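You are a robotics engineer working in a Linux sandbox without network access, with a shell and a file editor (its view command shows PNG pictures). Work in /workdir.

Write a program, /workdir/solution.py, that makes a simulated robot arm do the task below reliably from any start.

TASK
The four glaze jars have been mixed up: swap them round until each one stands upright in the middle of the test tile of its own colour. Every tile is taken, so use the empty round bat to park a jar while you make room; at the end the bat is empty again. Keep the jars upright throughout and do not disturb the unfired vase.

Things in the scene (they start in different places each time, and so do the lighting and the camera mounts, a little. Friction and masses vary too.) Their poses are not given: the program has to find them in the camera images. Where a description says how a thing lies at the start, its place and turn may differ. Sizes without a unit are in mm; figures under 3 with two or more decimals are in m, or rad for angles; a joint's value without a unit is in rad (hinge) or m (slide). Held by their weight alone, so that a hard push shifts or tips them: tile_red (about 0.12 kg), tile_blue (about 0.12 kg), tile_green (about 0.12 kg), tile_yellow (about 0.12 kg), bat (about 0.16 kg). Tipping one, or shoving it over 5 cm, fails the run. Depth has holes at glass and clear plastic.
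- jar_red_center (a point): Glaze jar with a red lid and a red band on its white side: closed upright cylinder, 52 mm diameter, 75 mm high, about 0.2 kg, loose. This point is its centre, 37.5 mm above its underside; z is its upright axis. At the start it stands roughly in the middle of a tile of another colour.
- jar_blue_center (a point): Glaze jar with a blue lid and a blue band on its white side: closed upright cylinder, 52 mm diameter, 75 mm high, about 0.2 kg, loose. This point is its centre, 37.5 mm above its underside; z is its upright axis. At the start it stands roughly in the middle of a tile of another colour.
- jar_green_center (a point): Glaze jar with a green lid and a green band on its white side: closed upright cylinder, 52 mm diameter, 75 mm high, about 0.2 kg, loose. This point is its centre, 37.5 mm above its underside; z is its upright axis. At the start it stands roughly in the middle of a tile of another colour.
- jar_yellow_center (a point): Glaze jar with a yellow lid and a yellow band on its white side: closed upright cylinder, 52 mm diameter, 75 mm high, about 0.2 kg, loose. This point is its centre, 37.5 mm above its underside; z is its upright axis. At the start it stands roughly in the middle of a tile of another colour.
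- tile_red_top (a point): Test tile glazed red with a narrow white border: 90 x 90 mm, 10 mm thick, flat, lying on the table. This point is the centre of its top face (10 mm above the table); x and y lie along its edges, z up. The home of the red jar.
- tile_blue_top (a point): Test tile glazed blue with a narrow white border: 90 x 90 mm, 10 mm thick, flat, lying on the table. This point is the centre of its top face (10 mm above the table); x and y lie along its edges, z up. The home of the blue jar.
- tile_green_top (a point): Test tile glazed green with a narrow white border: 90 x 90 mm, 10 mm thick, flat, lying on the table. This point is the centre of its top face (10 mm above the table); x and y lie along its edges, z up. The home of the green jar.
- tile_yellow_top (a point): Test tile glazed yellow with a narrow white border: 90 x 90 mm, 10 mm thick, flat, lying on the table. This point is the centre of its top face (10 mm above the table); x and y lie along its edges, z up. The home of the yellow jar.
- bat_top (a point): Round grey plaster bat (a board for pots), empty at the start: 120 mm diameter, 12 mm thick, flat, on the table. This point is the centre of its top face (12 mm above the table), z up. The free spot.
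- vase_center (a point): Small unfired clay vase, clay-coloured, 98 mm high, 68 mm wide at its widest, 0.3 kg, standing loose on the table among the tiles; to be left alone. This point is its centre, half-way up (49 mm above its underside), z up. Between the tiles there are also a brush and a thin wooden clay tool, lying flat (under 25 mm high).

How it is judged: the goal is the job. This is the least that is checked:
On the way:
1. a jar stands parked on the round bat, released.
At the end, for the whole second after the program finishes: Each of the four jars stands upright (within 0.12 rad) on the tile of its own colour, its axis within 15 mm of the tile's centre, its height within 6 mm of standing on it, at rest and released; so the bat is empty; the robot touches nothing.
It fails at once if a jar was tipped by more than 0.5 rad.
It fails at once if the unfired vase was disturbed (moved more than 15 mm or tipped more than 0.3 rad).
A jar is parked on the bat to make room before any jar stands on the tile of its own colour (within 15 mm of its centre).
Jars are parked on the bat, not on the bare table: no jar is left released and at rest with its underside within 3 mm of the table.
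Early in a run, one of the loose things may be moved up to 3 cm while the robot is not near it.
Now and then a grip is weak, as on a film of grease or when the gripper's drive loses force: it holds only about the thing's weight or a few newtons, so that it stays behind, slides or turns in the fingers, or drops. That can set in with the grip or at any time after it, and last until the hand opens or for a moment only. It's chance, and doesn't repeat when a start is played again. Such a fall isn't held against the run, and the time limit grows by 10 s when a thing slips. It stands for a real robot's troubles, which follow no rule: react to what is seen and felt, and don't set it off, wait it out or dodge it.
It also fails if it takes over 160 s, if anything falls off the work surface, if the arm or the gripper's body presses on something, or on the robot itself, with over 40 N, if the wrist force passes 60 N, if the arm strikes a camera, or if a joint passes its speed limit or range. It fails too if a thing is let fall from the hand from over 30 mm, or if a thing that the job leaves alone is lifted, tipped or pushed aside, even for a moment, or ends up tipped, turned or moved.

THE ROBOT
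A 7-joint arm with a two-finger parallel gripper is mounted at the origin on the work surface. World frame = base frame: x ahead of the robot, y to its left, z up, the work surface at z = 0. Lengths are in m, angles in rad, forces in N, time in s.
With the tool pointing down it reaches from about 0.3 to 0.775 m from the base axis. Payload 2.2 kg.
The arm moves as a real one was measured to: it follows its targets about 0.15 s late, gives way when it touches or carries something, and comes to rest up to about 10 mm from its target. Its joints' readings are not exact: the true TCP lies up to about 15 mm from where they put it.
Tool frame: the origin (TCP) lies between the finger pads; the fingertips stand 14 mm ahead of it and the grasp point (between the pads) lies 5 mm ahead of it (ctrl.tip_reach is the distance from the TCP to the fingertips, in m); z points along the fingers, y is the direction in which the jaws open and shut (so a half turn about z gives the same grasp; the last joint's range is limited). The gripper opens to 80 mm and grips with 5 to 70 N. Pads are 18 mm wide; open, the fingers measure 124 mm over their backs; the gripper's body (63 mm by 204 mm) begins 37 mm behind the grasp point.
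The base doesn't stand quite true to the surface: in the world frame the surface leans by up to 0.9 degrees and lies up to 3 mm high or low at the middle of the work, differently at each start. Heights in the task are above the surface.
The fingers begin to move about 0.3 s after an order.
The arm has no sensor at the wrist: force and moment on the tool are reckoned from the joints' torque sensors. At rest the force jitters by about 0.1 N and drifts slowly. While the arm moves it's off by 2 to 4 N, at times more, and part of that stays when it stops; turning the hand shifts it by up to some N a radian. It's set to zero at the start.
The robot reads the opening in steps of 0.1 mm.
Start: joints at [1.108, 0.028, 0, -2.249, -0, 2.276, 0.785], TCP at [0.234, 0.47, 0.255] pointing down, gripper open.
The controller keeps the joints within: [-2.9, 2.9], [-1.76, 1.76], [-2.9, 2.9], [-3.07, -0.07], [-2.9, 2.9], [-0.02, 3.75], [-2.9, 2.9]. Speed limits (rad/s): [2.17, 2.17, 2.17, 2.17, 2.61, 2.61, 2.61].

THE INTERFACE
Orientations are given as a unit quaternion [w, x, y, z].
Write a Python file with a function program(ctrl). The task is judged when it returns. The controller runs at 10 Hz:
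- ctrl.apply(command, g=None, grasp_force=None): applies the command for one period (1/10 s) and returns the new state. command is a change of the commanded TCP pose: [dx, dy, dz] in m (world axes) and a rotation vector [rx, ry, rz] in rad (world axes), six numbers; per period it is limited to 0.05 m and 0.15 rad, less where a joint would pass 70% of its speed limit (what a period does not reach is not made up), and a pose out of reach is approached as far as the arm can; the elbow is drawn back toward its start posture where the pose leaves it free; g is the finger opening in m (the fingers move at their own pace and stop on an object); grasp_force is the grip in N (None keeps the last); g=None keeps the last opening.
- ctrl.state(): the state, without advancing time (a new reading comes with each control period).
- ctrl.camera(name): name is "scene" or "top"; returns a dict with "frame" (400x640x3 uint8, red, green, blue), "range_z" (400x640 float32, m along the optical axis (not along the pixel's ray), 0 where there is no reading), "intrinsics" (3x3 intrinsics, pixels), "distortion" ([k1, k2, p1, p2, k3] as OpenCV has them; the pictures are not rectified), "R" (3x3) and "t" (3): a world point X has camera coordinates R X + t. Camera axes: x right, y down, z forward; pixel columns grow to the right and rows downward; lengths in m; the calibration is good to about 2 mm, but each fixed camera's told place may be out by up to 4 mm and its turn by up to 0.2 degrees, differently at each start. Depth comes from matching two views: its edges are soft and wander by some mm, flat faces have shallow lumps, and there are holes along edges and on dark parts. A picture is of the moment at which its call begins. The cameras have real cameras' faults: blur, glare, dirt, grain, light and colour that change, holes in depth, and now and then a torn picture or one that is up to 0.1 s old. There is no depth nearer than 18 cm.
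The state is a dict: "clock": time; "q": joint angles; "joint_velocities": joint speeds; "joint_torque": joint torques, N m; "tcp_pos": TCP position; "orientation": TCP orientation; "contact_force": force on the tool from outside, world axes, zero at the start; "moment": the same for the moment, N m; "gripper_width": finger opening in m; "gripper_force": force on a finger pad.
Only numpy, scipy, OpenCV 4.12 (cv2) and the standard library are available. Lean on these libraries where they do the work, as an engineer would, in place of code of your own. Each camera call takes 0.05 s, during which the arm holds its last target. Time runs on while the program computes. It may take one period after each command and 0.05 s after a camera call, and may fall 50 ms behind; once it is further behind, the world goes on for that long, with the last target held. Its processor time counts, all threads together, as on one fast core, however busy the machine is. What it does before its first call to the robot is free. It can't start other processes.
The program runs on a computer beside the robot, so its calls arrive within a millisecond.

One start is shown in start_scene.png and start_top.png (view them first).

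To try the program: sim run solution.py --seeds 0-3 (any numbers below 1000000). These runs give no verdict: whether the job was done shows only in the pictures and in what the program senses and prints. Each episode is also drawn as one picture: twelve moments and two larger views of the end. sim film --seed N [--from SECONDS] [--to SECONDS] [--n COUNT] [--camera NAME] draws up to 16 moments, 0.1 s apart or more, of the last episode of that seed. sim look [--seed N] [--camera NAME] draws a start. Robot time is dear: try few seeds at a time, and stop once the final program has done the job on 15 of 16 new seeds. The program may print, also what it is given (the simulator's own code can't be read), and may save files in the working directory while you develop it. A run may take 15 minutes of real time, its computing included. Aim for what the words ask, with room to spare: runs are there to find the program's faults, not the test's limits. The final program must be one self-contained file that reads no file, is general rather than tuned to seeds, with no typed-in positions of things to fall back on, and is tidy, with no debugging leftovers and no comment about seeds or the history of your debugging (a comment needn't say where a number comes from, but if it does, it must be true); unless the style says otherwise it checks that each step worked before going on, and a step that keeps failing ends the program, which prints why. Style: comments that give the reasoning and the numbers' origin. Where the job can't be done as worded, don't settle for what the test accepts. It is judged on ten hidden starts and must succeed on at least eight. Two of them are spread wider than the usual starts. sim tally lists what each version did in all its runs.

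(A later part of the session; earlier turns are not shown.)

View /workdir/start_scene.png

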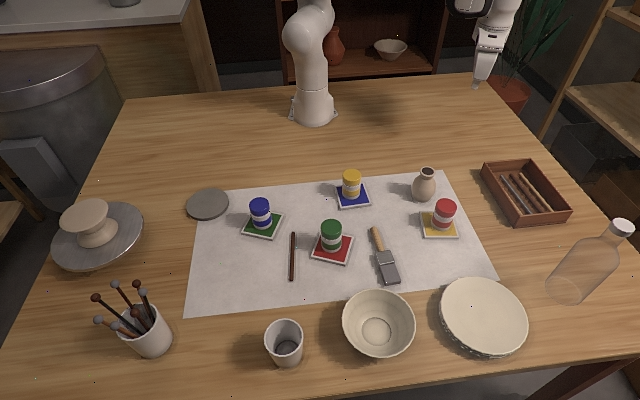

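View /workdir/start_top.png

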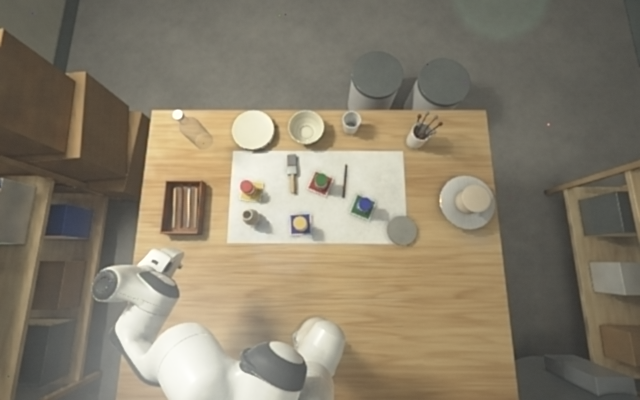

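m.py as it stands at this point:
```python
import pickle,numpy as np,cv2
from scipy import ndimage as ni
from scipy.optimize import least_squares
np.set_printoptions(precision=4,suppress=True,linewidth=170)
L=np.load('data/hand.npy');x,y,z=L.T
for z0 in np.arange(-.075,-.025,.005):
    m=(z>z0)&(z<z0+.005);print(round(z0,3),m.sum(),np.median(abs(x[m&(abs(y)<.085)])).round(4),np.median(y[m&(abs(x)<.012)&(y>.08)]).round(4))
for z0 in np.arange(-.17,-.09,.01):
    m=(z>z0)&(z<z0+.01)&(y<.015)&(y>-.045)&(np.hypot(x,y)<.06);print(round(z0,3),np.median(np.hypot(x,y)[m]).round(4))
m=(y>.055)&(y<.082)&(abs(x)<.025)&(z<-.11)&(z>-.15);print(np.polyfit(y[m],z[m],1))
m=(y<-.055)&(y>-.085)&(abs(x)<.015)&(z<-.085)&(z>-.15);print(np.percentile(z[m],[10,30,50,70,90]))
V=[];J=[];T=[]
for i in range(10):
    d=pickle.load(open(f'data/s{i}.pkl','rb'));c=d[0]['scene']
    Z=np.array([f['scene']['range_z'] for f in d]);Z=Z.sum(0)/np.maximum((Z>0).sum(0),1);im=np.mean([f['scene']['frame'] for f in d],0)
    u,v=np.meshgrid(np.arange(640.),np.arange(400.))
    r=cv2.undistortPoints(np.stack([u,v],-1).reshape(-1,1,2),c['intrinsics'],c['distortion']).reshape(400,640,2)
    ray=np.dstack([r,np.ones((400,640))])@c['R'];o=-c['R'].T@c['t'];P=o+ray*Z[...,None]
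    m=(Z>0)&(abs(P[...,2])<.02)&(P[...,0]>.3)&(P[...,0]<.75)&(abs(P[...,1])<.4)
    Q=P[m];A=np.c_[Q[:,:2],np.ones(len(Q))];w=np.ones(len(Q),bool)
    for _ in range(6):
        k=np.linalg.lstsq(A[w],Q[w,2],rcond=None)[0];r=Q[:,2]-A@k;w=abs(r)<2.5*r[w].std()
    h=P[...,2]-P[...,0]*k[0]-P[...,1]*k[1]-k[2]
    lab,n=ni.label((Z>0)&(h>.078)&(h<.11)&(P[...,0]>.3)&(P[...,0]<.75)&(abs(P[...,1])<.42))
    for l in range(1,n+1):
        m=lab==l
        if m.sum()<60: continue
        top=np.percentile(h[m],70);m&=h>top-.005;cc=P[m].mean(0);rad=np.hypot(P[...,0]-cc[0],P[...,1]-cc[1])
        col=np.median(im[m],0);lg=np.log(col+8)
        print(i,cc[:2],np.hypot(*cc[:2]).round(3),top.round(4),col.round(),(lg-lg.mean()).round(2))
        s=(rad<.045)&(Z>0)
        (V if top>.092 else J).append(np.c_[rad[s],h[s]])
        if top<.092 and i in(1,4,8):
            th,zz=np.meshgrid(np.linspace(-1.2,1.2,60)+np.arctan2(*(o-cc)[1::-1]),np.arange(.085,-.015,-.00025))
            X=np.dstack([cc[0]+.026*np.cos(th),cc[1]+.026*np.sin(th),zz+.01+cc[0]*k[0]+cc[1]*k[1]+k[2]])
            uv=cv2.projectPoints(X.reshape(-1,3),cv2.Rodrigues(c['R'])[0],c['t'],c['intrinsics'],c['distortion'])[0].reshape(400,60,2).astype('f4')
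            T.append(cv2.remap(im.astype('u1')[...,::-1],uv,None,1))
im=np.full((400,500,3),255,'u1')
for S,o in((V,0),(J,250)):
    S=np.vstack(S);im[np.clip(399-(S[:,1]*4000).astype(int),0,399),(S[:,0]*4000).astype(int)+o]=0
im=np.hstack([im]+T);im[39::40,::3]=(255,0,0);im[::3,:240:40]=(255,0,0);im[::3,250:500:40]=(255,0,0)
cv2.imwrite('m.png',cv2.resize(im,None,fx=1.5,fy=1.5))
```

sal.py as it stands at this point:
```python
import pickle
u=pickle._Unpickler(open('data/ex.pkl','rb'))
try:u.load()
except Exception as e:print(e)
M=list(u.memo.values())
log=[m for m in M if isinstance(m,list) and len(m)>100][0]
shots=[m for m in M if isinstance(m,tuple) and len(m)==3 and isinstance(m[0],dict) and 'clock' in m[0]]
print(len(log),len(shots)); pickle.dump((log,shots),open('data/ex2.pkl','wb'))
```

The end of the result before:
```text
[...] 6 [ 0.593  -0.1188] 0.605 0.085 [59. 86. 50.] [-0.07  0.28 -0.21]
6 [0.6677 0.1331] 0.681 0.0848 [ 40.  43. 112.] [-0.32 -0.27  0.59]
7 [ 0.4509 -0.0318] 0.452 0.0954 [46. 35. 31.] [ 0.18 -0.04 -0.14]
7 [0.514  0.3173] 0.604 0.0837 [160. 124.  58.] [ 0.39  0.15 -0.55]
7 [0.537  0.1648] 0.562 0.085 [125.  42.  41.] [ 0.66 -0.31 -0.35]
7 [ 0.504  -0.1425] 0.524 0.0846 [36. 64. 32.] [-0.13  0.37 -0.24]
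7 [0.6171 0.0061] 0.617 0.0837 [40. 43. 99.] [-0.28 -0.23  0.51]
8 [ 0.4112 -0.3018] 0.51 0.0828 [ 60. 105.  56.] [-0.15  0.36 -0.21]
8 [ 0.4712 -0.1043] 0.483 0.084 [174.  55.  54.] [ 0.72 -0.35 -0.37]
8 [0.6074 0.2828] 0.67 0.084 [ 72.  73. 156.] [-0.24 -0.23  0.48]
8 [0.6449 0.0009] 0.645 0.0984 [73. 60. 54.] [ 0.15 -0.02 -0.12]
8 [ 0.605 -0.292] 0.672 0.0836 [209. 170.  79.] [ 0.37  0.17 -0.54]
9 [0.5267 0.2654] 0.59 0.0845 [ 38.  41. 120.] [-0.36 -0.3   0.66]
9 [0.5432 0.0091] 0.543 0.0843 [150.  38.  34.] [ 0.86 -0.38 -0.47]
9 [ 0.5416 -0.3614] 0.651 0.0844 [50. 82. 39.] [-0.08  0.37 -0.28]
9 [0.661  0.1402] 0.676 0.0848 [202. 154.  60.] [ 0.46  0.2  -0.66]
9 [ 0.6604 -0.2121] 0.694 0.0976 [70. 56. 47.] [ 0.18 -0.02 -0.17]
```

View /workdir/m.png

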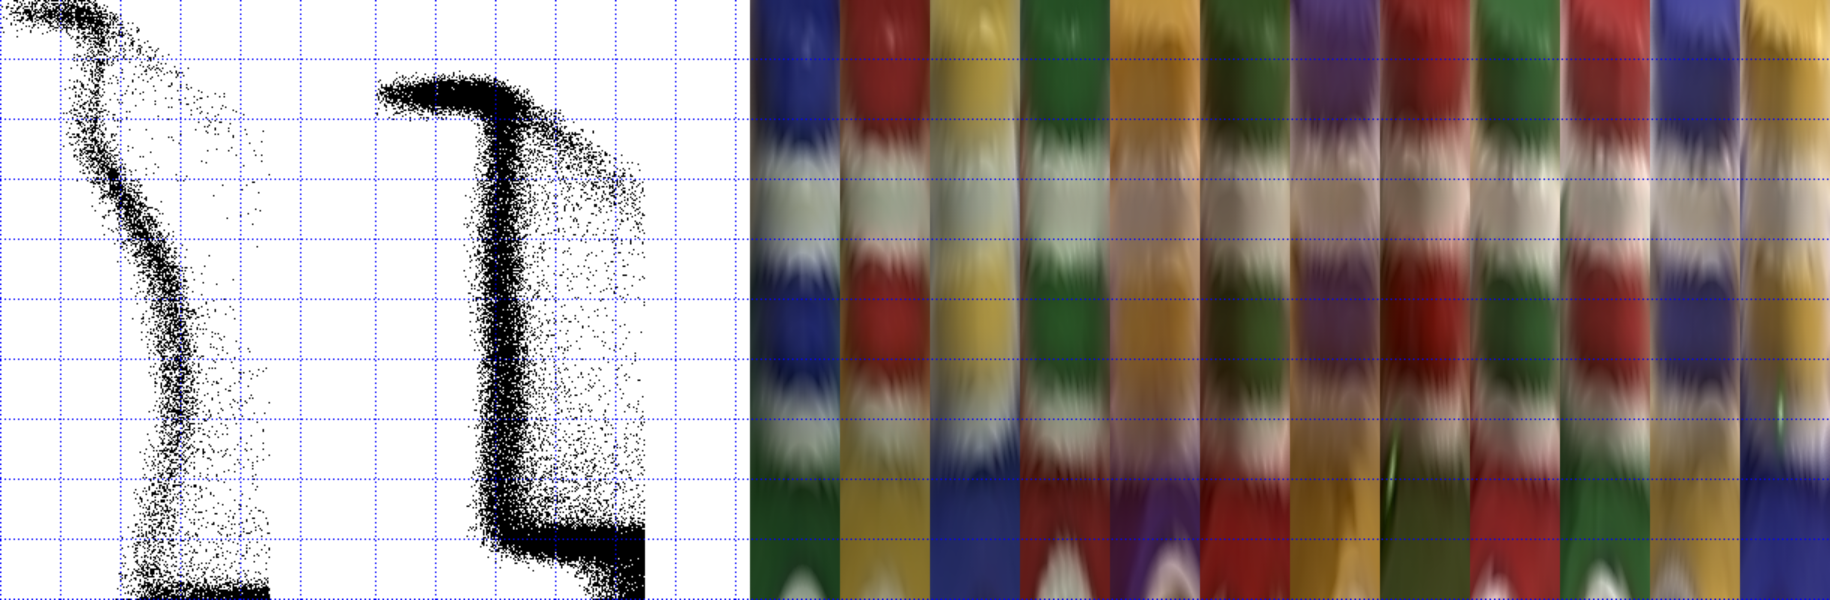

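```bash
cd /workdir; cat > p1.py <<'E'
"""Swap four glaze jars round until each stands on the tile of its own colour.

The program repeats one cycle: draw the arm back, survey the table, choose the
next move from what is seen, and make it.  Nothing is assumed to be where it was
left, so the same cycle also mends a slip, a nudged jar or a poor placing.

Everything (jars, tiles and the hand itself) is measured with the "scene"
camera, whose pixels and depth are finer than the "top" camera's.  Its
calibration error is then common to all of them and cancels, and so does the
error of the joint readings.  Places are given in the table frame: the world
frame, tilted and raised so that the work surface as seen is z = 0.
Lengths are in m, angles in rad, forces in N.
"""
from dataclasses import dataclass

import cv2
import numpy as np
from scipy import ndimage
from scipy.optimize import least_squares, linear_sum_assignment
from scipy.sparse import coo_matrix
from scipy.sparse.csgraph import dijkstra
from scipy.spatial import cKDTree
from scipy.spatial.transform import Rotation

# Sizes from the task description.
JAR_R, JAR_H = 0.026, 0.075
TILE_HALF, TILE_H = 0.045, 0.010
BAT_R, BAT_H = 0.060, 0.012
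VASE_R, VASE_H = 0.034, 0.098
REACH = (0.30, 0.775)
TIME_LIMIT = 160.0

# Measured in the scene camera's pictures.
GLAZE_HALF = 0.039                        # half the side of a tile's coloured square
STRIPES = (0.012, 0.036, 0.055)           # a jar's side turns coloured, white, coloured
VASE_OUTLINE = np.array([(0, VASE_H), (0.017, VASE_H), (0.016, 0.078), (0.032, 0.053),
                         (VASE_R, 0.035), (0.027, 0.005)])            # (radius, height)
JAR_OUTLINE = np.array([(0, JAR_H), (JAR_R, JAR_H), (JAR_R, 0)])
HUES = {"red": (0.81, -0.36, -0.45), "blue": (-0.44, -0.37, 0.81),    # unit chroma of the lids
        "green": (-0.28, 0.80, -0.52), "yellow": (0.55, 0.26, -0.80)}
COLOURS = list(HUES)


class Failure(Exception):
    """The job cannot go on; the text says why."""


def unit(v):
    return v / max(np.linalg.norm(v), 1e-9)


def apart(a, b):
    """Horizontal distance between places (either may be an array of places)."""
    return np.linalg.norm(np.asarray(a)[..., :2] - np.asarray(b)[..., :2], axis=-1)


def in_reach(p, margin=0.0):
    r = apart(p, (0, 0))
    return (r > REACH[0] - margin) & (r < REACH[1] + margin) & (p[..., 0] > 0.1)


# ------------------------------------------------------------------ the camera

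class Camera:
    """The scene camera, posed in the table frame."""

    def __init__(self, ctrl):
        self.ctrl = ctrl
        shot = ctrl.camera("scene")
        self.K, self.distortion = np.array(shot["intrinsics"]), np.array(shot["distortion"])
        self.R, self.t = np.array(shot["R"]), np.array(shot["t"])
        self.shape = shot["range_z"].shape
        pixels = np.indices(self.shape, dtype=float)[::-1].reshape(2, -1).T
        flat = cv2.undistortPoints(pixels[:, None].copy(), self.K, self.distortion)
        self.rays = np.dstack([flat.reshape(*self.shape, 2), np.ones(self.shape)]) @ self.R
        self.origin = -self.R.T @ self.t
        self._level()

    def _level(self):
        """Fit the work surface and make it z = 0: world = tilt @ table + rise."""
        view = self.look(3)
        p = view.points[view.valid][::3]
        # The lean and the calibration together put the surface within 25 mm of z = 0.
        p = p[in_reach(p) & (np.abs(p[:, 2]) < 0.025) & (p[:, 0] > REACH[0])]
        if len(p) < 1000:
            raise Failure("the scene camera does not show the work surface")
        basis, keep = np.c_[p[:, :2], np.ones(len(p))], np.ones(len(p), bool)
        for _ in range(6):
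            plane = np.linalg.lstsq(basis[keep], p[keep, 2], rcond=None)[0]
            miss = p[:, 2] - basis @ plane
            keep = np.abs(miss) < 2.5 * miss[keep].std()
        self.tilt = Rotation.from_rotvec([plane[1], -plane[0], 0]).as_matrix()
        self.rise = np.array([0, 0, plane[2]])
        self.t, self.R = self.t + self.R @ self.rise, self.R @ self.tilt
        self.rays, self.origin = (self.rays @ self.tilt).astype(np.float32), -self.R.T @ self.t

    def project(self, points):
        """Pixel (column, row) of each point.  Written out, as cv2.projectPoints
        spends most of its time on derivatives that are not wanted here."""
        c = points @ self.R.T + self.t
        x, y = c[..., 0] / c[..., 2], c[..., 1] / c[..., 2]
        k1, k2, p1, p2, k3 = self.distortion
        r2 = x * x + y * y
        radial = 1 + r2 * (k1 + r2 * (k2 + r2 * k3))
        bent = np.stack([x * radial + 2 * p1 * x * y + p2 * (r2 + 2 * x * x),
                         y * radial + 2 * p2 * x * y + p1 * (r2 + 2 * y * y)], -1)
        return (bent * np.diag(self.K)[:2] + self.K[:2, 2]).astype(np.float32)

    def bearing(self, place):
        """Direction from a place towards the camera."""
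        return np.arctan2(*(self.origin[:2] - place[:2])[::-1])

    def look(self, count):
        return View(self, [self.ctrl.camera("scene") for _ in range(count)])


class View:
    """Several pictures merged: depth noise is new in each, so it averages out."""

    def __init__(self, camera, shots):
        self.camera = camera
        depths = [np.asarray(s["range_z"], np.float32) for s in shots]
        frames = [np.asarray(s["frame"]) for s in shots]
        # A median of three throws out a torn picture; depth is averaged round it.
        depth, frame = (self._median(*x[-3:]) if len(x) >= 3 else x[-1] for x in (depths, frames))
        agree = [(d > 0) & (np.abs(d - depth) < 0.015) for d in depths]
        count = sum(a.astype(np.float32) for a in agree)
        self.depth = sum(d * a for d, a in zip(depths, agree)) / np.maximum(count, 1)
        self.valid = count > 0
        self.points = camera.origin.astype(np.float32) + camera.rays * self.depth[..., None]
        # Stereo smears points across an outline; a 3 pixel span of 30 mm marks those.
        span = cv2.morphologyEx(cv2.medianBlur(self.depth, 3), cv2.MORPH_GRADIENT, np.ones((3, 3)))
        self.firm = self.valid & (span < 0.03)
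        self.frame = frame

    @staticmethod
    def _median(a, b, c):
        return np.maximum(np.minimum(a, b), np.minimum(np.maximum(a, b), c))

    def near(self, centre, radius, mask=None):
        """The depth points in the patch of picture that covers a ball."""
        camera = self.camera
        u, v = camera.project(np.asarray(centre, float))
        half = 1.15 * camera.K[0, 0] * radius / (camera.R[2] @ centre + camera.t[2])
        patch = np.s_[max(int(v - half), 0):max(int(v + half), 0),
                      max(int(u - half), 0):max(int(u + half), 0)]
        return self.points[patch][(self.valid if mask is None else mask)[patch]].astype(float)

    def sample(self, grid):
        """At a 2-d grid of points: the chroma, and how far above each point the surface
        seen in its direction lies (NaN in a hole).  Chroma is log colour less its mean,
        which shadows and exposure leave alone; the 8 keeps grain in dark parts small."""
        pixels = self.camera.project(grid)
        log = np.log(cv2.remap(self.frame, pixels, None, cv2.INTER_LINEAR) + np.float32(8))
        height = np.where(self.valid, self.points[..., 2], np.float32(np.nan))
        above = cv2.remap(height, pixels, None, cv2.INTER_NEAREST, borderValue=np.nan) - grid[..., 2]
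        return log - log.mean(-1, keepdims=True), above


def level_grid(centre, half, step):
    """A square of points at the height of its centre; rows run along x, columns along y."""
    ticks = np.arange(-round(half / step), round(half / step) + 1) * step
    return np.dstack([*np.meshgrid(ticks, ticks, indexing="ij"), np.zeros((len(ticks),) * 2)]) + centre


def robust_fit(residual, start, scales):
    """Least squares that discounts outliers, ever more sharply."""
    for scale in scales:
        start = least_squares(residual, start, loss="cauchy", f_scale=scale, x_scale=0.01,
                              ftol=1e-3, max_nfev=12).x
    return start


# ------------------------------------------------------------ finding the things

def outline_distance(points, foot, outline):
    """Distance of points from the body that an outline sweeps round an upright axis."""
    rz = np.c_[apart(points, foot), points[:, 2] - foot[2]][:, None] - outline[:-1]
    edge = np.diff(outline, axis=0)
    along = np.clip((rz * edge).sum(-1) / (edge * edge).sum(-1), 0, 1)
    return np.linalg.norm(rz - along[..., None] * edge, axis=-1).min(1)


def fit_standing(view, foot, outline):
    """Fit a jar or the vase near a guess.  Returns the middle of its underside and the
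    share of the points round it that lie on it (0 if too little of it shows)."""
    radius, height = outline.max(0)
    p = view.near(foot + (0, 0, height / 2), 0.085, view.firm)
    p = p[(p[:, 2] > 0.025) & (p[:, 2] < foot[2] + height + 0.012)]
    for spread, scale in ((0.022, 0.005), (0.010, 0.002)):
        own = p[apart(p, foot) < radius + spread]
        if len(own) < 40:
            return foot, 0.0
        foot = robust_fit(lambda f: outline_distance(own, f, outline), foot, [scale])
    top_seen = np.sum(own[:, 2] > foot[2] + height - 0.008) >= 15
    return foot, top_seen * np.mean(outline_distance(own, foot, outline) < 0.004)


def lid_chroma(view, foot):
    chroma, _ = view.sample(level_grid(foot + (0, 0, JAR_H), 0.014, 0.002))
    return np.median(chroma.reshape(-1, 3), axis=0)


def find_jars_and_vase(view):
    """Search the whole reach.  Returns {colour: foot} of the upright jars, and the vase's foot."""
    p = view.points[view.firm & (view.points[..., 2] > 0.068) & (view.points[..., 2] < 0.105)]
    p = p[in_reach(p, 0.03)].astype(float)
    # Lids and the vase's mouth face up, so seen from above their points crowd together.
    crowd = cKDTree(p[:, :2]).query_ball_point(p[:, :2], 0.022, return_length=True)
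    jars, vases = [], []
    while len(p) and crowd.max() >= 25:
        top = p[apart(p, p[crowd.argmax()]) < 0.028]
        centre, height = top.mean(0), np.percentile(top[:, 2], 75)
        rest = apart(p, centre) > 0.040
        rest[crowd.argmax()] = False
        p, crowd = p[rest], crowd[rest]
        jar, jar_fit = fit_standing(view, np.r_[centre[:2], height - JAR_H], JAR_OUTLINE)
        # A jar stands no higher than on the bat; the vase's mouth would be 11 mm higher.
        if jar_fit > 0.65 and -0.006 < jar[2] < BAT_H + 0.005:
            jars.append((jar, jar_fit))
        elif height > VASE_H - 0.01:
            vase, vase_fit = fit_standing(view, np.r_[centre[:2], 0], VASE_OUTLINE)
            if vase_fit > 0.6 and abs(vase[2]) < 0.007:
                vases.append((vase_fit, vase))
    vase = max(vases, key=lambda v: v[0])[1] if vases else None
    if not jars:
        return {}, vase
    # Each colour is there once, so they are dealt out together: that holds under tinted
    # light and glare.  Pale clutter has a chroma of 0.2 or less, lids 0.4 or more.
    chroma = np.array([lid_chroma(view, jar) for jar, _ in jars])
    match = chroma @ np.array(list(HUES.values())).T
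    match /= np.maximum(np.linalg.norm(chroma, axis=1), 0.35)[:, None]
    pairs = zip(*linear_sum_assignment(match, maximize=True))
    return {COLOURS[c]: jars[j][0] for j, c in pairs if match[j, c] > 0.55}, vase


def name_tiles(view, jars):
    """At the start: {tile colour: jar on it}, from the ring of glaze round each jar."""
    match = np.zeros((4, 4))
    for j, colour in enumerate(COLOURS):
        grid = level_grid(np.r_[jars[colour][:2], TILE_H], 0.04, 0.002)
        chroma, above = view.sample(grid)
        ring = (np.abs(above) < 0.007) & (np.abs(apart(grid, jars[colour]) - 0.034) < 0.006)
        if ring.sum() >= 10:
            match[j] = np.array(list(HUES.values())) @ unit(chroma[ring].mean(0))
        match[j, j] = -10                         # no jar starts on its own tile
    return {COLOURS[t]: COLOURS[j] for j, t in zip(*linear_sum_assignment(match, maximize=True))}


def tile_template(turn, step):
    """+1 on a strip inside the edge of the glaze, -1 on the white border outside it."""
    g = level_grid(np.zeros(3), 0.066, step)
    c, s = np.cos(turn), np.sin(turn)
    out = np.maximum(np.abs(c * g[..., 0] + s * g[..., 1]), np.abs(c * g[..., 1] - s * g[..., 0]))
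    x = (out - GLAZE_HALF) / (TILE_HALF - GLAZE_HALF)
    template = -np.sin(np.pi * x) * (np.abs(x) < 1)
    inside, outside = np.maximum(template, 0), np.maximum(-template, 0)
    return (inside / inside.sum() - outside / outside.sum()).astype(np.float32)


TILE_STEP = 0.0015                                # about half a pixel on the table
TILE_TEMPLATES = [tile_template(a, TILE_STEP) for a in np.radians(np.arange(0, 90, 5))]


def fit_tile(view, colour, guess):
    """Find a tile within 40 mm of a guess by the edge of its glaze, which is sharper than
    its 10 mm step in depth.  Returns its top's centre and the strength of the match."""
    grid = level_grid(np.r_[guess[:2], TILE_H], 0.066 + 0.0405, TILE_STEP)
    chroma, above = view.sample(grid)
    hidden = ndimage.binary_opening(~(above < 0.014), iterations=2)
    strength = chroma @ np.float32(HUES[colour])
    middle = ~hidden & (apart(grid, guess) < 0.045)
    if middle.sum() < 150:
        return guess, 0.0
    glaze, white = np.percentile(strength[middle], 80), np.percentile(strength[~hidden], 25)
    white = np.clip(white, -0.15, 0.15)
    # +-1 for glaze or not, 0 where something stands in front, so that it has no say.
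    image = np.clip(2 * (strength - white) / max(glaze - white, 0.15) - 1, -1, 1) * ~hidden
    score = np.max([cv2.matchTemplate(image.astype(np.float32), t, cv2.TM_CCORR)
                    for t in TILE_TEMPLATES], axis=0)
    peak = np.array(np.unravel_index(score.argmax(), score.shape))
    return np.r_[guess[:2] + (peak - len(score) // 2) * TILE_STEP, TILE_H], float(score.max())


def fit_bat(view, guess, half, tiles):
    """Find the bat, a round 12 mm plateau, within a square round a guess and off the
    tiles.  Returns its top's centre and the strength of the match (1 when whole)."""
    step = 0.003
    grid = level_grid(np.r_[guess[:2], BAT_H], half + 0.08, step)
    _, above = view.sample(grid)
    plateau = np.clip(1 - np.abs(above) / (BAT_H / 2), -1, 1)
    image = np.where(above < 0.012, plateau, 0).astype(np.float32)
    for tile in tiles:
        image[apart(grid, tile) < TILE_HALF + 0.005] = -1
    r = apart(level_grid(np.zeros(3), 0.075, step), (0, 0))
    disc, rim = r < BAT_R, (r >= BAT_R) & (r < 0.075)
    score = cv2.filter2D(image, -1, (0.7 * disc / disc.sum() - 0.3 * rim / rim.sum()).astype(np.float32))
    score[~in_reach(grid) | (np.abs(grid - guess)[..., :2].max(-1) > half)] = -1
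    return grid[np.unravel_index(score.argmax(), score.shape)], float(score.max())


def fit_held_jar(view, colour, foot):
    """The middle of the underside of a jar in the hand, near a guess, or None if hidden.
    The hand covers the lid, so the axis comes from the side and the height from the stripes."""
    p = view.near(foot + (0, 0, JAR_H / 2), 0.075, view.firm)
    p = p[(p[:, 2] > max(foot[2] + 0.004, 0.022)) & (p[:, 2] < foot[2] + 0.042)]
    axis = foot[:2]
    for spread, scale in ((0.018, 0.005), (0.008, 0.002)):
        own = p[apart(p, axis) < JAR_R + spread]
        if len(own) < 40:
            return None
        axis = robust_fit(lambda a: apart(own, a) - JAR_R, axis, [scale])
    if np.mean(np.abs(apart(own, axis) - JAR_R) < 0.004) < 0.7:
        return None
    # Unroll the side that faces the camera, in rows 1 mm apart, and slide the stripes along it.
    heights = foot[2] + np.arange(-0.035, 0.080, 0.001)
    z, turn = np.meshgrid(heights, view.camera.bearing(axis) + np.linspace(-0.6, 0.6, 11), indexing="ij")
    chroma, _ = view.sample(np.dstack([axis[0] + JAR_R * np.cos(turn), axis[1] + JAR_R * np.sin(turn), z]))
    profile = np.median(chroma @ np.float32(HUES[colour]), axis=1).astype(np.float32)
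    stripes = (np.searchsorted(STRIPES, np.arange(0.0025, 0.068, 0.001)) % 2).astype(np.float32)
    match = cv2.matchTemplate(profile[:, None], stripes[:, None], cv2.TM_CCOEFF_NORMED).ravel()
    return np.r_[axis, heights[match.argmax()] - 0.0025] if match.max() > 0.65 else None


def hand_residuals(p):
    """Distances of points (tool frame) from three plain faces of the hand, one row each, and
    which points belong to which.  Sizes are from depth pictures of the hand at seven turns."""
    x, y, z = p.T
    # The body's lower part, a slab with rounded corners, fixes x and y close to the fingers.
    qx, qy = np.abs(x) - 0.010, np.abs(y) - 0.091
    slab = np.hypot(np.maximum(qx, 0), np.maximum(qy, 0)) + np.minimum(np.maximum(qx, qy), 0) - 0.008
    # The round wrist fixes y when the slab's ends are out of sight.
    wrist = np.hypot(x, y) - 0.0455
    # The sloping top of the bracket on the +y side fixes the height.
    bracket = (z + 0.1494 - 0.3545 * y) / np.hypot(1, 0.3545)
    faces = np.array([(z > -0.070) & (z < -0.038),
                      (z > -0.150) & (z < -0.108) & ((y < 0.015) | (z < -0.140)),
                      (y > 0.055) & (y < 0.082) & (np.abs(x) < 0.025) & (z < -0.105)])
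    return np.array([slab, wrist, bracket]), faces


def fit_hand(view, tcp, axes):
    """Where the TCP truly is, from a guess up to 25 mm out, or None if the fit is poor."""
    p = view.near(tcp - 0.08 * axes[:, 2], 0.14, view.firm)
    p = (p[(apart(p, tcp) < 0.14) & (p[:, 2] > tcp[2] + 0.01)] - tcp) @ axes
    # Beside the shift, a lean about tool x and y is allowed: the joint readings leave some.
    # It is counted as the movement 0.1 m up the wrist, and held small by a weak spring.
    def moved(points, pose):
        return points - pose[:3] - np.outer(points[:, 2] / 0.1, np.r_[pose[3:], 0])

    pose = np.zeros(5)
    for gate, scale in ((0.03, 0.008), (0.015, 0.004), (0.008, 0.002), (0.008, 0.002)):
        miss, faces = hand_residuals(moved(p, pose))
        faces &= np.abs(miss) < gate
        if faces.sum(1).min() < 12:
            return None
        used = faces.any(0)
        own, faces = p[used], faces[:, used]
        pose = robust_fit(lambda q: np.r_[hand_residuals(moved(own, q))[0][faces], np.tile(q[3:], 15)],
                          pose, [scale])
    miss = hand_residuals(moved(own, pose))[0][faces]
    return tcp + axes @ pose[:3] if np.median(np.abs(miss)) < 0.002 else None
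E
cat > t1.py <<'E'
from p1 import *
import pickle,time,sys
np.set_printoptions(precision=4,suppress=True,linewidth=170)
class C:
    def __init__(s,f):s.f=f;s.i=0
    def camera(s,n):s.i+=1;return s.f[s.i%len(s.f)]
def draw(im,cam,pts,col):
    uv=cam.project(np.array(pts))*3+1
    cv2.polylines(im,[(uv*16).astype(np.int32)],True,col,1,cv2.LINE_AA,4)
th=np.linspace(0,6.28,30);circ=np.c_[np.cos(th),np.sin(th),0*th]
ims=[]
for i in range(10):
    t=time.process_time()
    cam=Camera(C([d['scene'] for d in pickle.load(open(f'data/s{i}.pkl','rb'))]));t0=time.process_time();v=cam.look(4);t1=time.process_time()
    jars,vase=find_jars_and_vase(v);t2=time.process_time()
    on=name_tiles(v,jars);T={c:fit_tile(v,c,jars[on[c]]) for c in COLOURS};t3=time.process_time()
    bat=fit_bat(v,np.array([.4,0,0]),.78,[t[0] for t in T.values()]);t4=time.process_time()
    print(i,on,vase,bat,np.diff([t,t0,t1,t2,t3,t4]))
    im=cv2.resize(v.frame[...,::-1],None,fx=3,fy=3,interpolation=cv2.INTER_CUBIC)
    for c in COLOURS:
        j=jars[on[c]];h=fit_held_jar(v,on[c],j+[.005,-.005,.003])
        print('  ',c,(j*1e3).round(1),round(fit_standing(v,j,JAR_OUTLINE)[1],2),'tile-jar',((T[c][0]-j)*1e3).round(1),round(T[c][1],2),'held',None if h is None else ((h-j)*1e3).round(1))
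        draw(im,cam,j+circ*JAR_R+[0,0,JAR_H],(255,255,255));draw(im,cam,T[c][0]+circ*GLAZE_HALF,(255,255,0))
    draw(im,cam,bat[0]+circ*BAT_R,(0,255,255));draw(im,cam,vase+circ*.017+[0,0,VASE_H],(255,0,255))
    ims.append(im[420:940,480:1460])
cv2.imwrite('m.png',np.vstack([np.hstack(ims[i:i+2]) for i in(0,4,6,8)]))
log,shots=pickle.load(open('data/ex2.pkl','rb'))
cam=Camera(C(shots[0][1]))
for s,fr,_ in shots[1:]:
    v=View(cam,fr);tcp=(s['tcp_pos']-cam.rise)@cam.tilt;ax=cam.tilt.T@Rotation.from_quat(s['orientation'],scalar_first=True).as_matrix()
    t=time.process_time();r=[fit_hand(v,tcp+d,ax) for d in np.array([[0,0,0],[.01,.015,.012],[-.02,-.015,-.012],[.01,-.012,-.012],[-.02,.015,.015]])]
    print([None if x is None else ((x-tcp)*1e3).round(1) for x in r],(time.process_time()-t)/5)
E
OMP_NUM_THREADS=1 python3 t1.py
```

View /workdir/m.png

```text
0 {'yellow': 'red', 'green': 'blue', 'blue': 'green', 'red': 'yellow'} [ 0.6533  0.2623 -0.0004] (array([ 0.496, -0.03 ,  0.012]), 0.7392647862434387) [0.1192 0.0108 0.1211 0.1186 0.2333]
   red [400.8 340.5   9.3] 0.99 tile-jar [-4.5 -1.5  0.7] 1.02 held [ 0.7 -0.7  1.5]
   blue [582.   97.    8.2] 1.0 tile-jar [ 1.5 -1.5  1.8] 1.06 held [0.3 0.  4.5]
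   green [ 458.1 -285.8    8.9] 1.0 tile-jar [-6.   1.5  1.1] 1.03 held [-0.7 -0.4  1.5]
   yellow [ 611.4 -336.3    9.4] 1.0 tile-jar [3.  4.5 0.6] 0.89 held [-0.3  0.4  1.5]
1 {'yellow': 'red', 'green': 'blue', 'red': 'green', 'blue': 'yellow'} [ 0.4822  0.0878 -0.0013] (array([0.562, 0.288, 0.012]), 0.7164039015769958) [0.0902 0.0108 0.1384 0.1074 0.1762]
   red [ 589.7 -305.7   10.2] 1.0 tile-jar [-6.   4.5 -0.2] 1.23 held [-0.2  0.4  1.5]
   blue [589.9 108.3   8.6] 0.98 tile-jar [ 6.  -3.   1.4] 1.12 held [0.6 0.4 2.5]
   green [399.1 190.6   8. ] 0.99 tile-jar [3.  1.5 2. ] 1.18 held [-0.2 -0.5  2.5]
   yellow [ 366.9 -264.5    8.4] 0.99 tile-jar [6.  0.  1.6] 0.93 held [ 0.6 -0.7  1.5]
2 {'green': 'red', 'yellow': 'blue', 'blue': 'green', 'red': 'yellow'} [ 0.5156 -0.2015 -0.0009] (array([ 0.715, -0.084,  0.012]), 0.7740826606750488) [0.0793 0.0088 0.0948 0.1073 0.1847]
   red [423.  -12.4   9.9] 0.97 tile-jar [1.5 0.  0.1] 1.07 held [0.3 0.5 0.5]
   blue [ 448.1 -299.6    9.2] 0.97 tile-jar [-1.5 -3.   0.8] 0.97 held [ 0.9 -0.8  1.5]
   green [552.  165.8   8.5] 0.99 tile-jar [-1.5  1.5  1.5] 1.11 held [0.1 2.1 3.5]
   yellow [394.6 241.8   9.6] 0.98 tile-jar [-3.  -3.   0.4] 0.81 held [-0.1 -0.8  2.5]
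3 {'green': 'red', 'yellow': 'blue', 'red': 'green', 'blue': 'yellow'} [ 0.4273 -0.2634 -0.0007] (array([0.421, 0.003, 0.012]), 0.6578490734100342) [0.0694 0.0104 0.1004 0.1233 0.1941]
   red [533.7 296.9   7. ] 0.99 tile-jar [ 7.5 -3.   3. ] 1.11 held [-0.1 -0.2  3.5]
   blue [ 538.7 -180.     9.8] 0.99 tile-jar [-3.   4.5  0.2] 1.15 held [ 0.1 -0.2  0.5]
   green [702.2 -83.9   8.9] 1.0 tile-jar [3.  3.  1.1] 1.14 held [ 0.3 -0.   1.5]
   yellow [425.6 157.1   9.4] 0.98 tile-jar [-4.5 -1.5  0.6] 0.97 held [-0.5 -1.1  0.5]
4 {'green': 'red', 'yellow': 'blue', 'red': 'green', 'blue': 'yellow'} [ 0.6643 -0.0332 -0.0002] (array([ 0.508, -0.021,  0.012]), 0.7163768410682678) [0.0785 0.0107 0.1502 0.1181 0.1761]
   red [ 396.5 -304.9    8.1] 0.99 tile-jar [ 1.5 -3.   1.9] 1.06 held [0.8 0.6 3.5]
   blue [400.4 341.4   8.3] 0.99 tile-jar [-4.5 -1.5  1.7] 0.92 held [-0.2 -0.1  1.5]
   green [ 620.2 -278.    10.2] 0.99 tile-jar [ 4.5 -4.5 -0.2] 1.1 held [-0.5  1.3  1.5]
   yellow [620.4 293.3   8.4] 0.98 tile-jar [-1.5 -6.   1.6] 0.75 held [ 0.  -0.   4.5]
5 {'yellow': 'red', 'green': 'blue', 'red': 'green', 'blue': 'yellow'} [ 0.6923 -0.2284 -0.0003] (array([0.679, 0.096, 0.012]), 0.7012661695480347) [0.0604 0.0114 0.1508 0.1258 0.2104]
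   red [ 406.1 -253.3    8.9] 0.99 tile-jar [ 4.5 -6.   1.1] 1.22 held [ 0.1 -0.4  1.5]
   blue [461.3 223.    8.7] 1.0 tile-jar [ 3.  -3.   1.3] 0.88 held [-0.7 -0.5  0.5]
   green [529.   11.8   8.1] 1.0 tile-jar [1.5 0.  1.9] 1.17 held [-0.3 -0.8  2.5]
   yellow [661.9 270.1   7.2] 0.99 tile-jar [-4.5 -1.5  2.8] 0.97 held [-0.1 -0.1  2.5]
6 {'green': 'red', 'yellow': 'blue', 'blue': 'green', 'red': 'yellow'} [ 0.4433  0.2544 -0.0002] (array([ 0.496, -0.009,  0.012]), 0.7312632203102112) [0.087  0.0134 0.1413 0.1164 0.2067]
   red [ 454.6 -343.5    9.7] 1.0 tile-jar [ 0.  -3.   0.3] 1.12 held [0.2 1.4 2.5]
   blue [ 585.8 -117.8    9.7] 1.0 tile-jar [1.5 1.5 0.3] 1.03 held [ 0.2 -0.9 -0.5]
   green [ 533.1 -235.3    9.8] 0.99 tile-jar [-6.  -1.5  0.2] 1.04 held [-0.4 -0.6  0.5]
   yellow [664.9 138.1   9.3] 1.0 tile-jar [ 4.5 -3.   0.7] 1.06 held [-0.2 -0.5  3.5]
7 {'green': 'red', 'yellow': 'blue', 'blue': 'green', 'red': 'yellow'} [ 0.4457 -0.0299 -0.0022] (array([ 0.649, -0.252,  0.012]), 0.7556227445602417) [0.082  0.0144 0.1301 0.1379 0.2102]
   red [507.1 320.9   8.4] 0.99 tile-jar [1.5 6.  1.6] 0.99 held [ 0.4 -0.1  2.5]
   blue [ 495.8 -142.6    9.2] 0.98 tile-jar [4.5 0.  0.8] 1.07 held [0.2 0.4 0.5]
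   green [532.3 169.4   9.7] 1.0 tile-jar [0.  0.  0.3] 0.97 held [0.2 1.  0.5]
   yellow [612.7   7.5   8.4] 1.0 tile-jar [7.5 1.5 1.6] 1.03 held [ 0.7 -0.4  4.5]
8 {'green': 'red', 'yellow': 'blue', 'red': 'green', 'blue': 'yellow'} [0.6421 0.0011 0.0003] (array([0.439, 0.162, 0.012]), 0.7040305137634277) [0.0932 0.0118 0.1145 0.1178 0.1925]
   red [ 404.  -302.1    7.9] 1.0 tile-jar [3.  0.  2.1] 1.07 held [-0.3  1.   2.5]
   blue [ 600.7 -291.6    8.3] 0.99 tile-jar [ 6.  -6.   1.7] 1.18 held [ 0.2 -0.5  4.5]
   green [ 464.5 -103.     8.7] 0.99 tile-jar [ 1.5 -1.5  1.3] 1.17 held [-0.  -0.6  2.5]
   yellow [604.3 287.1   8.6] 1.0 tile-jar [1.5 3.  1.4] 0.91 held [-0.5 -0.8  2.5]
9 {'yellow': 'red', 'green': 'blue', 'blue': 'green', 'red': 'yellow'} [ 0.6573 -0.2134 -0.0002] (array([ 0.685, -0.066,  0.012]), 0.7219666838645935) [0.0809 0.0114 0.1497 0.1186 0.1895]
   red [655.8 145.    9.4] 0.98 tile-jar [4.5 3.  0.6] 0.93 held [0.7 0.5 0.5]
   blue [ 535.7 -361.9    8.8] 0.99 tile-jar [3.  0.  1.2] 1.13 held [0.4 1.1 3.5]
   green [521.7 266.9   8.9] 0.98 tile-jar [ 1.5 -4.5  1.1] 0.97 held [ 1.  -0.7  3.5]
   yellow [536.1  10.2   9. ] 1.0 tile-jar [0. 0. 1.] 0.93 held [0.4 0.5 2.5]
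[array([-8.6,  2. ,  1. ]), array([-8.6,  2. ,  1. ]), array([-8.6,  2. ,  1. ]), array([-8.6,  2. ,  1. ]), array([-8.6,  2. ,  1. ])] 0.04007080240000001
[array([-7.8,  1.8, -0.3]), None, array([-7.7,  1.8, -0.3]), array([-7.7,  1.8, -0.3]), array([-7.8,  1.7, -0.3])] 0.03708377519999999
[array([-7.1,  5. , -1.2]), array([-7.1,  4.8, -1.2]), array([-7. ,  5.3, -1.2]), array([-7. ,  5.3, -1.2]), array([-7.1,  4.7, -1.2])] 0.030382425999999896
[array([-9.7,  1.9, -0.3]), array([-9.6,  1.9, -0.3]), array([-9.9,  2. , -0.3]), array([-9.9,  2. , -0.3]), array([-9.6,  1.9, -0.3])] 0.0339574712000001
[array([-9.2,  2.5, -0.1]), array([-9.1,  2.5, -0.1]), array([-9.3,  2.6, -0. ]), array([ 30.1, -42.1,  -1.7]), array([-9. ,  2.5, -0.1])] 0.03955002100000016
[array([-8.6,  1. ,  1.6]), array([-8.5,  1. ,  1.6]), array([-8.6,  1. ,  1.6]), array([-8.6,  1. ,  1.6]), array([-8.5,  1. ,  1.6])] 0.0438399792000002
[array([-9.1,  2.2,  2.8]), array([-9. ,  2.3,  2.8]), None, None, array([-9. ,  2.3,  2.8])] 0.03610398640000021
[array([-7.7,  2.1, -1.5]), array([-7.6,  2.2, -1.5]), array([-7.8,  2.1, -1.5]), array([-7.8,  2.1, -1.5]), array([-7.6,  2.2, -1.5])] 0.0462371061999999
```

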